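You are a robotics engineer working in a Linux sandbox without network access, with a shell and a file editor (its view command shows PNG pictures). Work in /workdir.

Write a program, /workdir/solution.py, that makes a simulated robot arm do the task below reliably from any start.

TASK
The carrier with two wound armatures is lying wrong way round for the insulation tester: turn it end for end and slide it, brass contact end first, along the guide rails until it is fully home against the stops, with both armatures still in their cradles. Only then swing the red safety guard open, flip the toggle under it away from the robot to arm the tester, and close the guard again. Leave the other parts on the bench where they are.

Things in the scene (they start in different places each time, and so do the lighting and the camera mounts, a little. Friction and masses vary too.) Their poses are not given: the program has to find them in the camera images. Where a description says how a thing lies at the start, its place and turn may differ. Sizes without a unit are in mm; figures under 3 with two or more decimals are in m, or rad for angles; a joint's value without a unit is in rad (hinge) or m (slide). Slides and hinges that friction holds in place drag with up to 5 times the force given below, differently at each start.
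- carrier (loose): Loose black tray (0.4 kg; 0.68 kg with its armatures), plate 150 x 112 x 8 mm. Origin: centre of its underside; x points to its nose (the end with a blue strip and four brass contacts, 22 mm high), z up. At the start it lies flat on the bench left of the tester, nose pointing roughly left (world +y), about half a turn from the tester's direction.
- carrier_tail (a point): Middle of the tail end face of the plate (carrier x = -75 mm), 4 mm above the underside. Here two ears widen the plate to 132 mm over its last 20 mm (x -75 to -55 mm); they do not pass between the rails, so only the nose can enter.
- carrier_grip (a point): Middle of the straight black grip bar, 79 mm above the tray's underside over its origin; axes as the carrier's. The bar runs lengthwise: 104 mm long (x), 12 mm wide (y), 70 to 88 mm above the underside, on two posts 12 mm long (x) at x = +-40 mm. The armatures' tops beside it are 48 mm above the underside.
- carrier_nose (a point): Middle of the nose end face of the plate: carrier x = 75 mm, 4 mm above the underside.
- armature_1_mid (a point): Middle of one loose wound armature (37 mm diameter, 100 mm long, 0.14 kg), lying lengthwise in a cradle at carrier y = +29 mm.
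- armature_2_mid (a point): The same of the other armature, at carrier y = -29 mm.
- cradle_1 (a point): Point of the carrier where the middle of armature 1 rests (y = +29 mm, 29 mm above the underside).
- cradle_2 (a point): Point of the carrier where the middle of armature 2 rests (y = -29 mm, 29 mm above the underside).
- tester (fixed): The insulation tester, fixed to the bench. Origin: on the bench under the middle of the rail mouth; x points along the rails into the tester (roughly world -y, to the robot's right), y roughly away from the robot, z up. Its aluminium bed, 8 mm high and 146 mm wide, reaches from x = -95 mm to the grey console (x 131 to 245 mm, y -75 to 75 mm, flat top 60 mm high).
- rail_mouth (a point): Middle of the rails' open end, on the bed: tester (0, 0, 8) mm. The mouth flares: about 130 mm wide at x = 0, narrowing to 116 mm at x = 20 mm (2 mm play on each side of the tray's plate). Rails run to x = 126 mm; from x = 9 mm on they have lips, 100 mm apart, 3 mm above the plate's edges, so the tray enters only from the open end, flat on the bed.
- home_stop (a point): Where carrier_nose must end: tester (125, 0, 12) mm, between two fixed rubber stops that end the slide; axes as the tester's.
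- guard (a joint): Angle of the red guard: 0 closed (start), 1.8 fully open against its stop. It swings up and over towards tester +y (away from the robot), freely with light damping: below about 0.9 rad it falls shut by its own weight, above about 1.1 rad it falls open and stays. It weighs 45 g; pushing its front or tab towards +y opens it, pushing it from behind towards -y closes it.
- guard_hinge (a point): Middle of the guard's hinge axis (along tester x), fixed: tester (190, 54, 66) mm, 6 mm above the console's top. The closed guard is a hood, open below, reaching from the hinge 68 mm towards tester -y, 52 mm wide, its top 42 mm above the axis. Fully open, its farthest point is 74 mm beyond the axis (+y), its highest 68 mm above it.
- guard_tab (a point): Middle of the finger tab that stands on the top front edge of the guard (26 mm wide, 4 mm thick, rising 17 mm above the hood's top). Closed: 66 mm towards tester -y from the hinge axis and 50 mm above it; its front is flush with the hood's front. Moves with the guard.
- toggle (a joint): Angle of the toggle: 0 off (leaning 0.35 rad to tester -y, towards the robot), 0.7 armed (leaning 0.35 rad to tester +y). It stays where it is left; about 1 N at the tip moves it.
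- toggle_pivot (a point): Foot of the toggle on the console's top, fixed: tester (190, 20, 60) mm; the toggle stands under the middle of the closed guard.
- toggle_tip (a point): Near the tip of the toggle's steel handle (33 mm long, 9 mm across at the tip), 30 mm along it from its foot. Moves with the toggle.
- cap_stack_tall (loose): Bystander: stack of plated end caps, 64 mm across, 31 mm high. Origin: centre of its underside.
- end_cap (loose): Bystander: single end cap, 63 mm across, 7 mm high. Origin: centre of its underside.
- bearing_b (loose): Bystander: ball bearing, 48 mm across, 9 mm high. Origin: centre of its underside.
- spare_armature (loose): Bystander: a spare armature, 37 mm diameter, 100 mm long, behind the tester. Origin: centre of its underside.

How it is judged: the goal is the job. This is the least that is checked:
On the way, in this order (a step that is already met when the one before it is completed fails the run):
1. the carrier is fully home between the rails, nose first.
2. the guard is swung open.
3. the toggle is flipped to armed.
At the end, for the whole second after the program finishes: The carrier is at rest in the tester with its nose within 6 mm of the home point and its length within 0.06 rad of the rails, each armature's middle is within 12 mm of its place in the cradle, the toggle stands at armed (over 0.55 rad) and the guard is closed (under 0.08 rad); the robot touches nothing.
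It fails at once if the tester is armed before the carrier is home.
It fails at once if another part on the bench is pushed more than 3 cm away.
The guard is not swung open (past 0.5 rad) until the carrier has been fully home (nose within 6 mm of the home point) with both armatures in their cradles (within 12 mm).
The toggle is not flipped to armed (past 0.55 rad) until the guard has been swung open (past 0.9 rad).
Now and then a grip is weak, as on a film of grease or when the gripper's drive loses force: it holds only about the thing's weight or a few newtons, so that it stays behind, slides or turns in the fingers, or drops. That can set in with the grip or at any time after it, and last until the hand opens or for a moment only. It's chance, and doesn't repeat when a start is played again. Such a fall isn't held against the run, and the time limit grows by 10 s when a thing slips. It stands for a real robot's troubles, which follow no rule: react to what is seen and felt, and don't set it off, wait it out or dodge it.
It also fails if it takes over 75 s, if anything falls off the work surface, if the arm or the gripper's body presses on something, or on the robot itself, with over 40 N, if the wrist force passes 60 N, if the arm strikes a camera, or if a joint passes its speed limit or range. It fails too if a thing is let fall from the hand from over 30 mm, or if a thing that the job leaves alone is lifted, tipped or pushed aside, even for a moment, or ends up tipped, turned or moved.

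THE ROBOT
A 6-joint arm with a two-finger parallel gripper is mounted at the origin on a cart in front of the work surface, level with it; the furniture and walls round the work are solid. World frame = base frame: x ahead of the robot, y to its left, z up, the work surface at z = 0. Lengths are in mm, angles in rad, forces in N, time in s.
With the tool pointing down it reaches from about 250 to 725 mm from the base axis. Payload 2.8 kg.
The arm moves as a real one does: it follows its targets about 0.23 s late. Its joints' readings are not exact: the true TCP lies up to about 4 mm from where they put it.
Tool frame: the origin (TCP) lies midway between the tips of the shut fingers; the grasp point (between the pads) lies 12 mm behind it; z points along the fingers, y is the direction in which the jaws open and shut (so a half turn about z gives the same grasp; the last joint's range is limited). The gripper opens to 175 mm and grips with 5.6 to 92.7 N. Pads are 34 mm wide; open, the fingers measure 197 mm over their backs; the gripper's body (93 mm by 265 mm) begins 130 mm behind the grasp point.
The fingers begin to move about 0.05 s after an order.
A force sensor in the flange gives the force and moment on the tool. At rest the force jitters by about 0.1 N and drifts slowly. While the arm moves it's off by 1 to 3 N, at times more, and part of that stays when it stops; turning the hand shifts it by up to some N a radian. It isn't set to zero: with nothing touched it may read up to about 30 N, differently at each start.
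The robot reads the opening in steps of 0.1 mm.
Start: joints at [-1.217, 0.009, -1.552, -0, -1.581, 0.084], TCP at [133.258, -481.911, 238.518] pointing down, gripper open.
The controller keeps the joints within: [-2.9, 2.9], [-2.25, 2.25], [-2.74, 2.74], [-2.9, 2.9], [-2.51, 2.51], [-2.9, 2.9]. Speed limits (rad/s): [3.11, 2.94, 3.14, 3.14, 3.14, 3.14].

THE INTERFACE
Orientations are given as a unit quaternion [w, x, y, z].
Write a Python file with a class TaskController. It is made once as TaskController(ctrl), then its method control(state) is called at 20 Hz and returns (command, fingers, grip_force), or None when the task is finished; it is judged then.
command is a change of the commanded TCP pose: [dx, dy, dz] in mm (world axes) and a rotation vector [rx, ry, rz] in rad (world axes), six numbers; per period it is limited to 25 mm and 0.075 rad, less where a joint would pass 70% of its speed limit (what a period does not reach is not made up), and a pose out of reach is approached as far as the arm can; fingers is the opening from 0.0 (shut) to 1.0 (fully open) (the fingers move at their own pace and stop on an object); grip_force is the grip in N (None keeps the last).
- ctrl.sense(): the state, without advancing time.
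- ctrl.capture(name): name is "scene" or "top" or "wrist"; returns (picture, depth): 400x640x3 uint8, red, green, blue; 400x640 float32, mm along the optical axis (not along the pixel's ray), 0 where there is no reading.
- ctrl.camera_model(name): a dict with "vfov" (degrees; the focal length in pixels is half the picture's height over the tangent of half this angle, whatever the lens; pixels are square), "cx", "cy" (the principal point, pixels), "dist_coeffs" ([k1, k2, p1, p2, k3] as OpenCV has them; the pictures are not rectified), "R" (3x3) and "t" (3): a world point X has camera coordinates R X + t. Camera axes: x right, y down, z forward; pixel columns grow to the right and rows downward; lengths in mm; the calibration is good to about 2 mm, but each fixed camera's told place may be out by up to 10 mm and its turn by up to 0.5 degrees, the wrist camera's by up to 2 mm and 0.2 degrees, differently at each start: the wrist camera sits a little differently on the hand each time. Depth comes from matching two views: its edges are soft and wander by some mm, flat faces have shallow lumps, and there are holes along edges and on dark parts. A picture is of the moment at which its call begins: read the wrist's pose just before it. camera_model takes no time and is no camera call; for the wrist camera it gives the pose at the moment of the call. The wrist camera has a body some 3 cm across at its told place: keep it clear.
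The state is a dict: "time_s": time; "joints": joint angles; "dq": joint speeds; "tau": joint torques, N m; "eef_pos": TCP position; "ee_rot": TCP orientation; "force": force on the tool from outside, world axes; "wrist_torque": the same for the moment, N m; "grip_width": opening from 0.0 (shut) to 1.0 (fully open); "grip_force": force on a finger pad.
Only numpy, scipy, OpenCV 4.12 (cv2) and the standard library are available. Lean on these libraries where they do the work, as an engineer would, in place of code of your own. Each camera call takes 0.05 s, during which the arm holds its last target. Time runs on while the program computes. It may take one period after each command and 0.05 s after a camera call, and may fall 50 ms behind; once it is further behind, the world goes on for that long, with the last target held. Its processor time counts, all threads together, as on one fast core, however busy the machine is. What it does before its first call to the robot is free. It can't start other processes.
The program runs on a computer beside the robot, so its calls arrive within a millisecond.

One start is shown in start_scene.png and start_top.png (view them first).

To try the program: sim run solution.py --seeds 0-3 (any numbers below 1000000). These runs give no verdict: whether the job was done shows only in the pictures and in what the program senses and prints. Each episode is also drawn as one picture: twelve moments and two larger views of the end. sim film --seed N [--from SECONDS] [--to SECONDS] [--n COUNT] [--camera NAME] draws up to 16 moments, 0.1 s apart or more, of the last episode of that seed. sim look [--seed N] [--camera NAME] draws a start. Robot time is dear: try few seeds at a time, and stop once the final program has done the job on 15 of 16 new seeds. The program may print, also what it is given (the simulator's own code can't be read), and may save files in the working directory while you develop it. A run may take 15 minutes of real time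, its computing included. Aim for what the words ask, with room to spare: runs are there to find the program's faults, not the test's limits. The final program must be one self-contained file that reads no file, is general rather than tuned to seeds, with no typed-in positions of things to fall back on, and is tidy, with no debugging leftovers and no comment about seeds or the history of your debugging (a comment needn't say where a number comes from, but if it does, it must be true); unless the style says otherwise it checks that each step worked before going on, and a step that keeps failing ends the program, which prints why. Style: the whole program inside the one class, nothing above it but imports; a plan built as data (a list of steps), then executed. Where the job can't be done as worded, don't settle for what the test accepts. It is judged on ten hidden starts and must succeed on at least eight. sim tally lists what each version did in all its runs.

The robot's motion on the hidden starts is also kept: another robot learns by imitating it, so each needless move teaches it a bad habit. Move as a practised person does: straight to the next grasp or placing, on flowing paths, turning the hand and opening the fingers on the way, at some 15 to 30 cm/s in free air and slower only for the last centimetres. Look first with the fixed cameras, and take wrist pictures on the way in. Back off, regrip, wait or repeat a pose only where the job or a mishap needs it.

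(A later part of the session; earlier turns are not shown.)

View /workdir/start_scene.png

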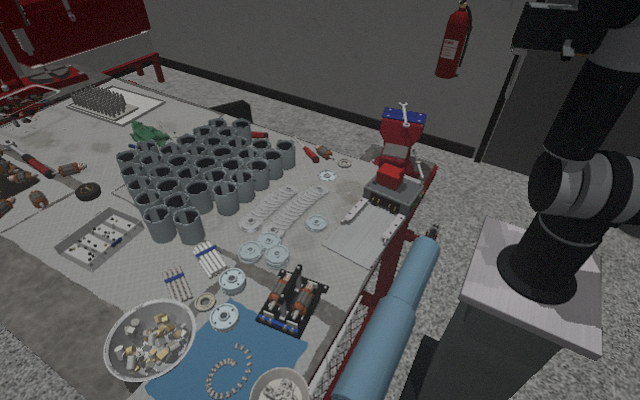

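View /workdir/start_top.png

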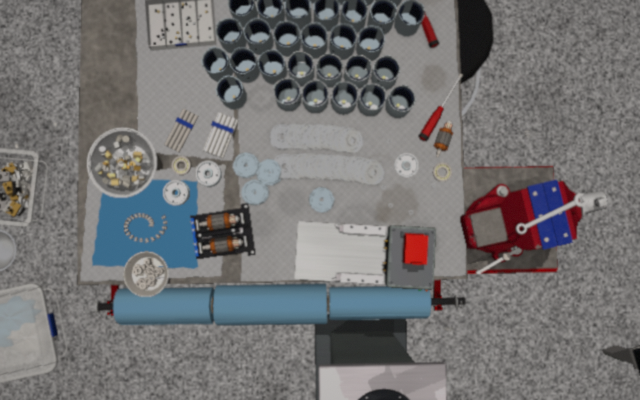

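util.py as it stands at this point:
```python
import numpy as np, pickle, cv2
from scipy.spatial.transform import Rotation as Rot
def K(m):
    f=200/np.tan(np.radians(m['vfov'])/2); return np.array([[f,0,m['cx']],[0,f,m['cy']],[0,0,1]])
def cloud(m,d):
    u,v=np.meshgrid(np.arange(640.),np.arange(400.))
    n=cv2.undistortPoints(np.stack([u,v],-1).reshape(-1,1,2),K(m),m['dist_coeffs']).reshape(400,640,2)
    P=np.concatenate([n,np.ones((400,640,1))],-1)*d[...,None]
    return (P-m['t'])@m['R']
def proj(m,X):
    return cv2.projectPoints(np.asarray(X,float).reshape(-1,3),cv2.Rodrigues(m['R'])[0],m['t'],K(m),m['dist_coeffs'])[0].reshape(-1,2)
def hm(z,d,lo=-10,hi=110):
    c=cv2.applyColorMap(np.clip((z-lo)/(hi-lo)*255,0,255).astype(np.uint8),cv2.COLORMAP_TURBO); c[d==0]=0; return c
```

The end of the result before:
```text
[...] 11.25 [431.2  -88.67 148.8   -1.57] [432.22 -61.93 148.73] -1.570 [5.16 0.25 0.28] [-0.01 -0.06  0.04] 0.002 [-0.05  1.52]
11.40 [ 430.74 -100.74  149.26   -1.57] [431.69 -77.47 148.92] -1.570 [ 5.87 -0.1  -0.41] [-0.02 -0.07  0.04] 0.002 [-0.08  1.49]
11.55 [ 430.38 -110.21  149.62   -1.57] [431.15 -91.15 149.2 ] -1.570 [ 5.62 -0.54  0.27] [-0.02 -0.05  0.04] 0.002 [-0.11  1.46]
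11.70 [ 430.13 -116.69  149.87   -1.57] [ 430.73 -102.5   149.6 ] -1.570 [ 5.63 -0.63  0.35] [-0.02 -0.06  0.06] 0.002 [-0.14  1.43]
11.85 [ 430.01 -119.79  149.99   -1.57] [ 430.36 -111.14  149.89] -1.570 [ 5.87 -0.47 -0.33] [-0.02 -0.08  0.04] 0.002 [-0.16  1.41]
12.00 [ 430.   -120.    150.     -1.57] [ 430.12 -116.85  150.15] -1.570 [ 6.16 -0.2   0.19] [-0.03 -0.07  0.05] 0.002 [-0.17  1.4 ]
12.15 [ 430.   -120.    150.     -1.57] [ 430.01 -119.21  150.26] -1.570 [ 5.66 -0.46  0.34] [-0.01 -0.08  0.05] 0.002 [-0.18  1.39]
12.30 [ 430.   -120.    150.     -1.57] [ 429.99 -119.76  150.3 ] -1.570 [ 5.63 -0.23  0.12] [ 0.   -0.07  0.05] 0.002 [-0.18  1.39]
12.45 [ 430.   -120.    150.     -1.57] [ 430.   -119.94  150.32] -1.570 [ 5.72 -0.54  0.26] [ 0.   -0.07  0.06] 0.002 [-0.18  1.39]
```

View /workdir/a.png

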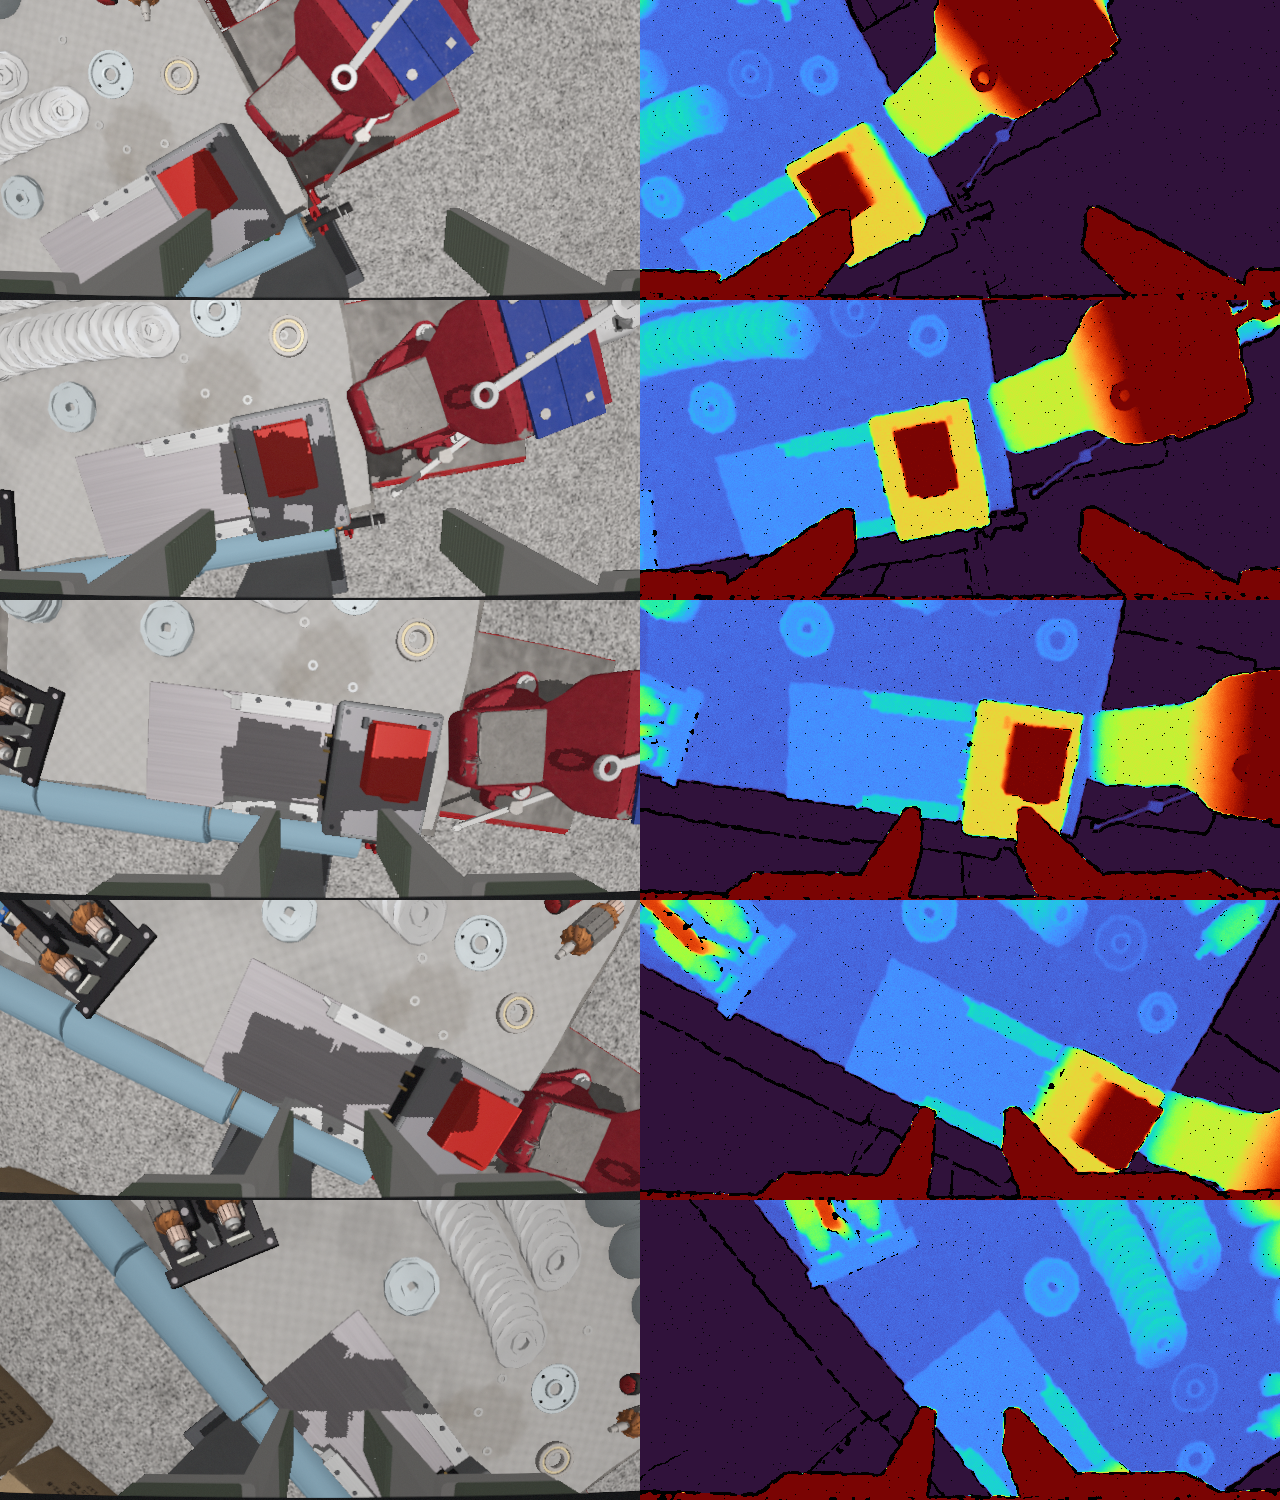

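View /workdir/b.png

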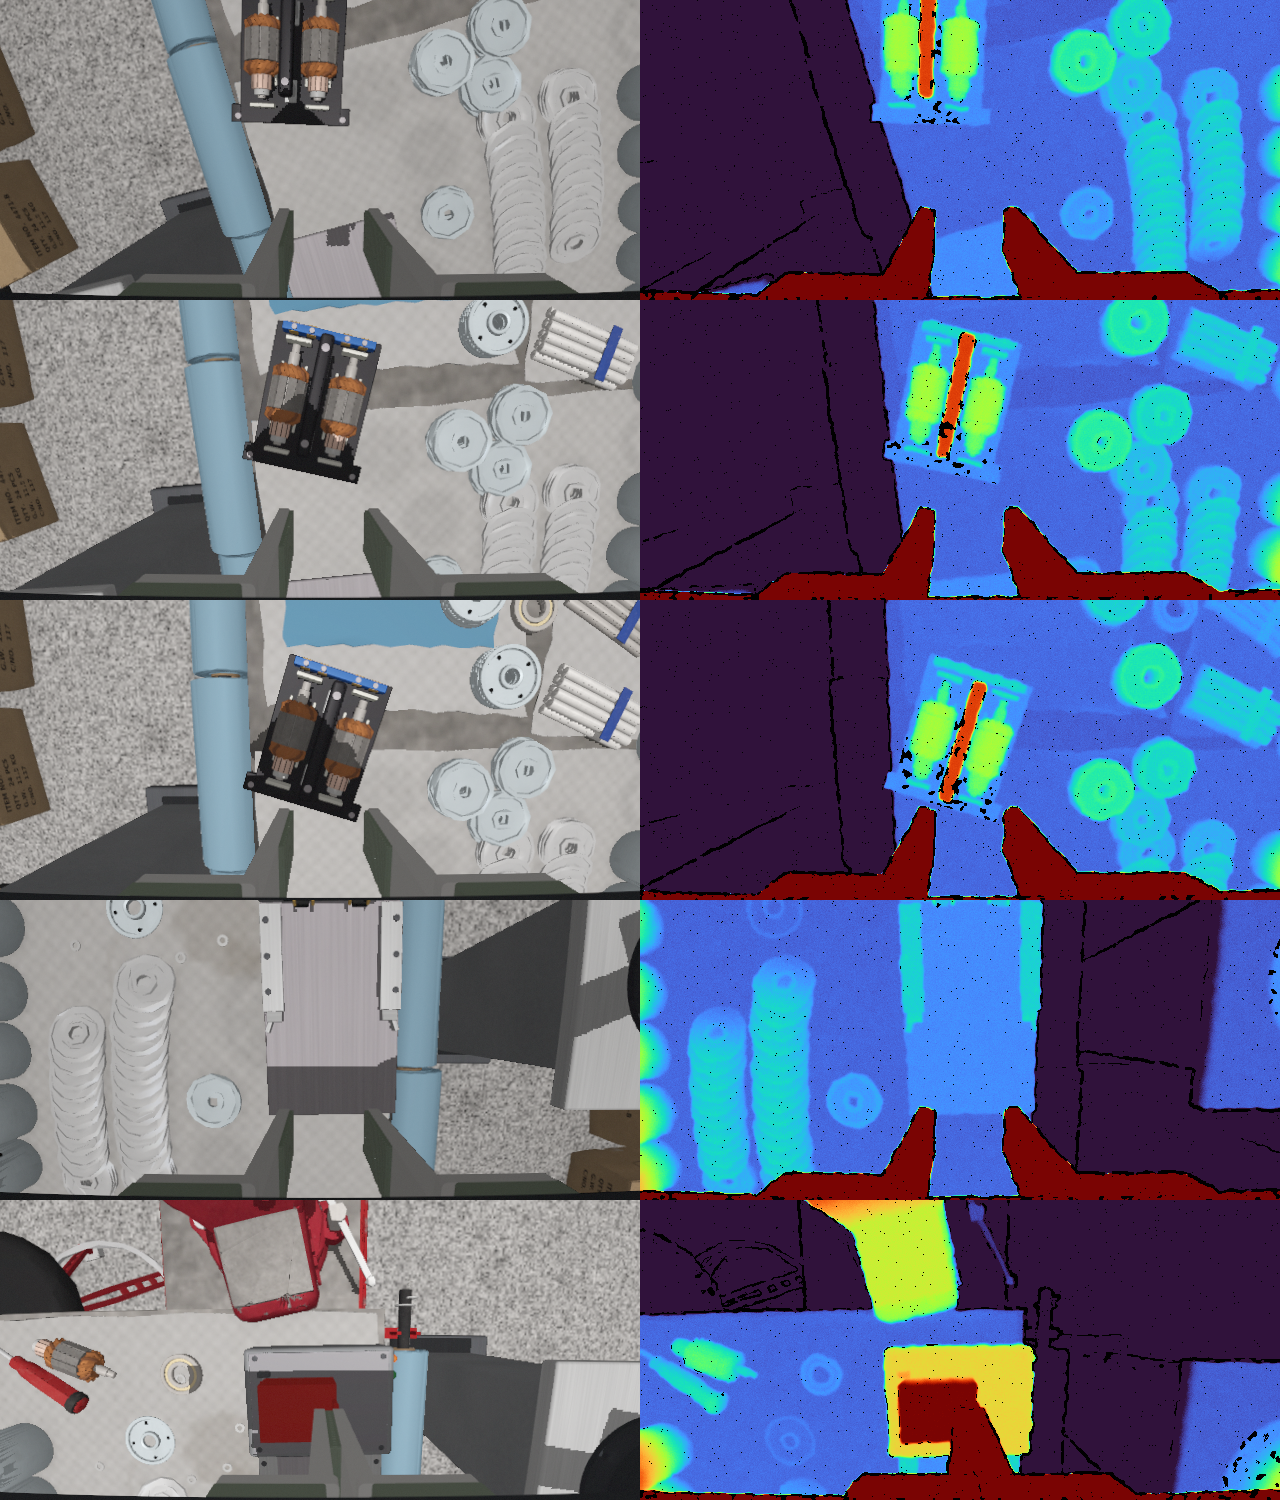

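```bash
cd /workdir; cat > v4.py <<'E'
from util import *
from scipy.optimize import least_squares
def sdf(boxes,P):
    b=np.array(boxes,float).reshape(-1,3,2); c=b.mean(2); h=(b[...,1]-b[...,0])/2
    q=abs(P[:,None]-c)-h
    return (np.linalg.norm(np.maximum(q,0),axis=2)+np.minimum(q.max(2),0)).min(1)
T=[(-500,500,-500,500,-50,0),(-95,140,-73,73,-20,8),(9,126,50,70,0,21),(9,126,-70,-50,0,21),(131,245,-75,75,-20,60),(164,216,-14,54,40,108),(177,203,-14,-10,80,125)]
C=[(-500,500,-500,500,-50,0),(-75,75,-56,56,-20,8),(-75,-55,-66,66,-20,8),(-52,52,-6,6,70,88),(-25,25,15,43,0,46),(-25,25,-43,-15,0,46),(67,75,-50,50,0,20)]
def loc(p,P): return Rot.from_rotvec([0,0,p[3]]).inv().apply(P-p[:3])@Rot.from_rotvec([p[4],p[5],0]).as_matrix()
log,shots=pickle.load(open(f'd2/s0.pkl','rb'))
W=[s for s in shots if s[0]=='wrist']
out=[]
for M,p0,idx,lim in ((T,[433,68,0,-1.63,0,0],[1,2,8],(-120,270,-90,90)),(C,[455,380,0,1.5,0,0],[6,7],(-97.5,97.5,-80,80))):
  for i in idx:
    s=W[i]; P=cloud(s[2],s[4])[s[4]>0]; col=s[3][s[4]>0]; p=np.array(p0,float)
    for sc in (8,3,1):
        Q=loc(p,P); k=(Q[:,0]>lim[0])&(Q[:,0]<lim[1])&(Q[:,1]>lim[2])&(Q[:,1]<lim[3])&(Q[:,2]>-10)&(Q[:,2]<130)
        X=P[k][::3]
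        p=least_squares(lambda p:sdf(M,loc(p,X)),p,loss='cauchy',f_scale=sc,x_scale=[1,1,1,.01,.01,.01]).x
    print(i,np.round(p,4))
    Q=loc(p,P)[k]; g=780/(lim[1]-lim[0])
    im=np.zeros((int((lim[3]-lim[2])*g),1560,3),np.uint8); o=np.argsort(Q[:,2]); cm=hm(Q[:,2:3],np.ones((len(Q),1)),-3,60 if M is C else 40)[:,0]
    for j in o:
        u,v=int((Q[j,0]-lim[0])*g),int((lim[3]-Q[j,1])*g); r=2 if M is T else 3
        cv2.circle(im,(u,v),r,tuple(map(int,cm[j])),-1); cv2.circle(im,(u+780,v),r,tuple(map(int,col[k][j][::-1])) if 0 else tuple(map(int,cc[j][::-1])) if (cc:=cc if j!=o[0] else col[k]) is not None else 0,-1)
    for b in M[1:]:
        cv2.rectangle(im,(int((b[0]-lim[0])*g),int((lim[3]-b[2])*g)),(int((b[1]-lim[0])*g),int((lim[3]-b[3])*g)),(255,255,255),1)
    out.append(im)
    if M is T:
        a=Q[(Q[:,0]>30)&(Q[:,0]<110)]; print([(y,round(float(np.median(z)),1)) for y in range(44,80,2) if len(z:=a[abs(abs(a[:,1])-y)<1,2])])
    else:
        a=Q[abs(abs(Q[:,1])-29)<3]; print([(x,round(float(np.median(z)))) for x in range(-78,80,3) if len(z:=a[abs(a[:,0]-x)<1.5,2])])
        a=Q[abs(Q[:,0])<10]; print([(x,round(float(np.median(z)))) for x in range(-60,60,3) if len(z:=a[abs(a[:,1]-x)<1.5,2])])
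cv2.imwrite('a.png',np.vstack(out[:3]));cv2.imwrite('b.png',np.vstack(out[3:]))
s=W[9]; P=cloud(s[2],s[4])[s[4]>0]; st=s[1]; R=Rot.from_quat(st['ee_rot'],scalar_first=True).as_matrix(); Q=(P-st['eef_pos'])@R
for z in range(-100,6,6):
    a=Q[(abs(Q[:,2]-z)<2)&(abs(Q[:,0])<25)&(abs(Q[:,1])<70)]
    if len(a): print(z,len(a),np.percentile(a[:,1],[2,98]).round(1),np.percentile(a[:,0],[2,50,98]).round(1))
E
python3 v4.py
```

View /workdir/a.png

View /workdir/b.png

View /workdir/pics/film_9_3.png

```text
1 [ 4.326673e+02  6.851460e+01  4.285300e+00 -1.549300e+00  3.600000e-03
  1.300000e-03]
[(44, 7.7), (46, 7.6), (48, 9.2), (50, 16.1), (52, 21.2), (54, 21.7), (56, 21.7), (58, 21.8), (60, 21.8), (62, 22.0), (64, 22.0), (66, 22.0), (68, 21.4), (70, 19.7), (72, 13.0), (74, 4.1), (76, 0.8), (78, 0.1)]
2 [ 4.326448e+02  6.841450e+01  3.852100e+00 -1.549300e+00  3.800000e-03
  2.300000e-03]
[(44, 7.7), (46, 7.8), (48, 8.3), (50, 14.2), (52, 21.5), (54, 21.8), (56, 21.9), (58, 21.8), (60, 21.7), (62, 22.0), (64, 21.9), (66, 21.9), (68, 21.6), (70, 20.0), (72, 13.6), (74, 3.1), (76, 0.5), (78, 0.3)]
8 [ 4.327796e+02  6.720110e+01  3.499800e+00 -1.546600e+00  4.600000e-03
  2.600000e-03]
[(44, 7.8), (46, 7.8), (48, 7.9), (50, 12.3), (52, 21.2), (54, 21.8), (56, 21.6), (58, 21.8), (60, 21.7), (62, 21.9), (64, 22.0), (66, 21.9), (68, 21.8), (70, 20.4), (72, 15.9), (74, 7.5), (76, 1.7), (78, 0.6)]
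6 [ 4.342779e+02  3.617396e+02  4.474200e+00  1.277100e+00 -9.000000e-04
 -3.800000e-03]
[(-78, 1), (-75, 1), (-72, 4), (-69, 7), (-66, 7), (-63, 7), (-60, 8), (-57, 12), (-54, 24), (-51, 16), (-48, 15), (-45, 31), (-42, 36), (-39, 37), (-36, 38), (-33, 39), (-30, 38), (-27, 38), (-24, 40), (-21, 44), (-18, 46), (-15, 46), (-12, 44), (-9, 46), (-6, 46), (-3, 46), (0, 46), (3, 46), (6, 46), (9, 46), (12, 46), (15, 46), (18, 45), (21, 45), (24, 45), (27, 44), (30, 41), (33, 34), (36, 33), (39, 33), (42, 33), (45, 32), (48, 31), (51, 30), (54, 22), (57, 21), (60, 23), (63, 18), (66, 14), (69, 21), (72, 22), (75, 16), (78, 7)]
[(-60, 1), (-57, 3), (-54, 7), (-51, 11), (-48, 25), (-45, 38), (-42, 42), (-39, 43), (-36, 45), (-33, 46), (-30, 46), (-27, 46), (-24, 46), (-21, 44), (-18, 43), (-15, 40), (-12, 32), (-9, 11), (-6, 75), (-3, 87), (0, 87), (3, 87), (6, 78), (9, 26), (12, 31), (15, 40), (18, 43), (21, 44), (24, 46), (27, 46), (30, 46), (33, 45), (36, 45), (39, 43), (42, 40), (45, 35), (48, 22), (51, 11), (54, 7), (57, 2)]
7 [ 4.341551e+02  3.617939e+02  4.506500e+00  1.269300e+00 -1.800000e-03
 -4.800000e-03]
[(-78, 1), (-75, 1), (-72, 5), (-69, 8), (-66, 8), (-63, 8), (-60, 9), (-57, 17), (-54, 24), (-51, 17), (-48, 25), (-45, 33), (-42, 36), (-39, 37), (-36, 38), (-33, 39), (-30, 38), (-27, 39), (-24, 40), (-21, 43), (-18, 45), (-15, 46), (-12, 45), (-9, 46), (-6, 46), (-3, 46), (0, 46), (3, 46), (6, 46), (9, 46), (12, 46), (15, 46), (18, 45), (21, 45), (24, 45), (27, 44), (30, 41), (33, 34), (36, 33), (39, 33), (42, 33), (45, 31), (48, 31), (51, 29), (54, 17), (57, 21), (60, 23), (63, 14), (66, 11), (69, 21), (72, 21), (75, 15), (78, 2)]
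[(-60, 0), (-57, 3), (-54, 7), (-51, 13), (-48, 24), (-45, 36), (-42, 41), (-39, 43), (-36, 44), (-33, 45), (-30, 46), (-27, 46), (-24, 46), (-21, 44), (-18, 43), (-15, 40), (-12, 33), (-9, 40), (-6, 81), (-3, 87), (0, 87), (3, 87), (6, 27), (9, 12), (12, 36), (15, 41), (18, 43), (21, 44), (24, 46), (27, 46), (30, 46), (33, 46), (36, 45), (39, 43), (42, 41), (45, 36), (48, 23), (51, 9), (54, 7), (57, 1)]
-100 185 [-12.6  13.2] [ 0.5 18.1 19.1]
-94 173 [-12.2  13.6] [-2.1 18.1 19. ]
-88 164 [-11.7  14.3] [-1.1 18.1 18.9]
-82 364 [-10.7  10.4] [ 2.  14.2 18.9]
-76 119 [-11.2  12. ] [16.1 18.3 19.3]
-70 94 [-11.3  10.7] [15.  18.5 19.1]
-64 87 [-11.4  10.4] [16.  18.4 19.2]
-58 81 [-11.5  13.6] [12.5 18.3 18.9]
-52 78 [-11.5  10.9] [15.4 18.1 18.9]
-46 75 [-11.9  10.5] [12.6 18.3 19. ]
-40 69 [-12.   10.9] [ 8.7 18.4 19. ]
-34 51 [-11.2  10.7] [14.7 18.4 18.9]
-28 48 [-11.9   8.1] [13.2 18.5 19.1]
-22 46 [-11.9   8.5] [12.4 18.4 19.1]
-16 45 [-10.5  10.6] [15.6 18.4 19. ]
-10 39 [-11.4   9.8] [12.1 18.3 18.9]
-4 18 [-13.4  10.1] [-3.6 18.1 18.6]
2 10 [-12.4   6.6] [ 4.5 16.1 17.9]
```

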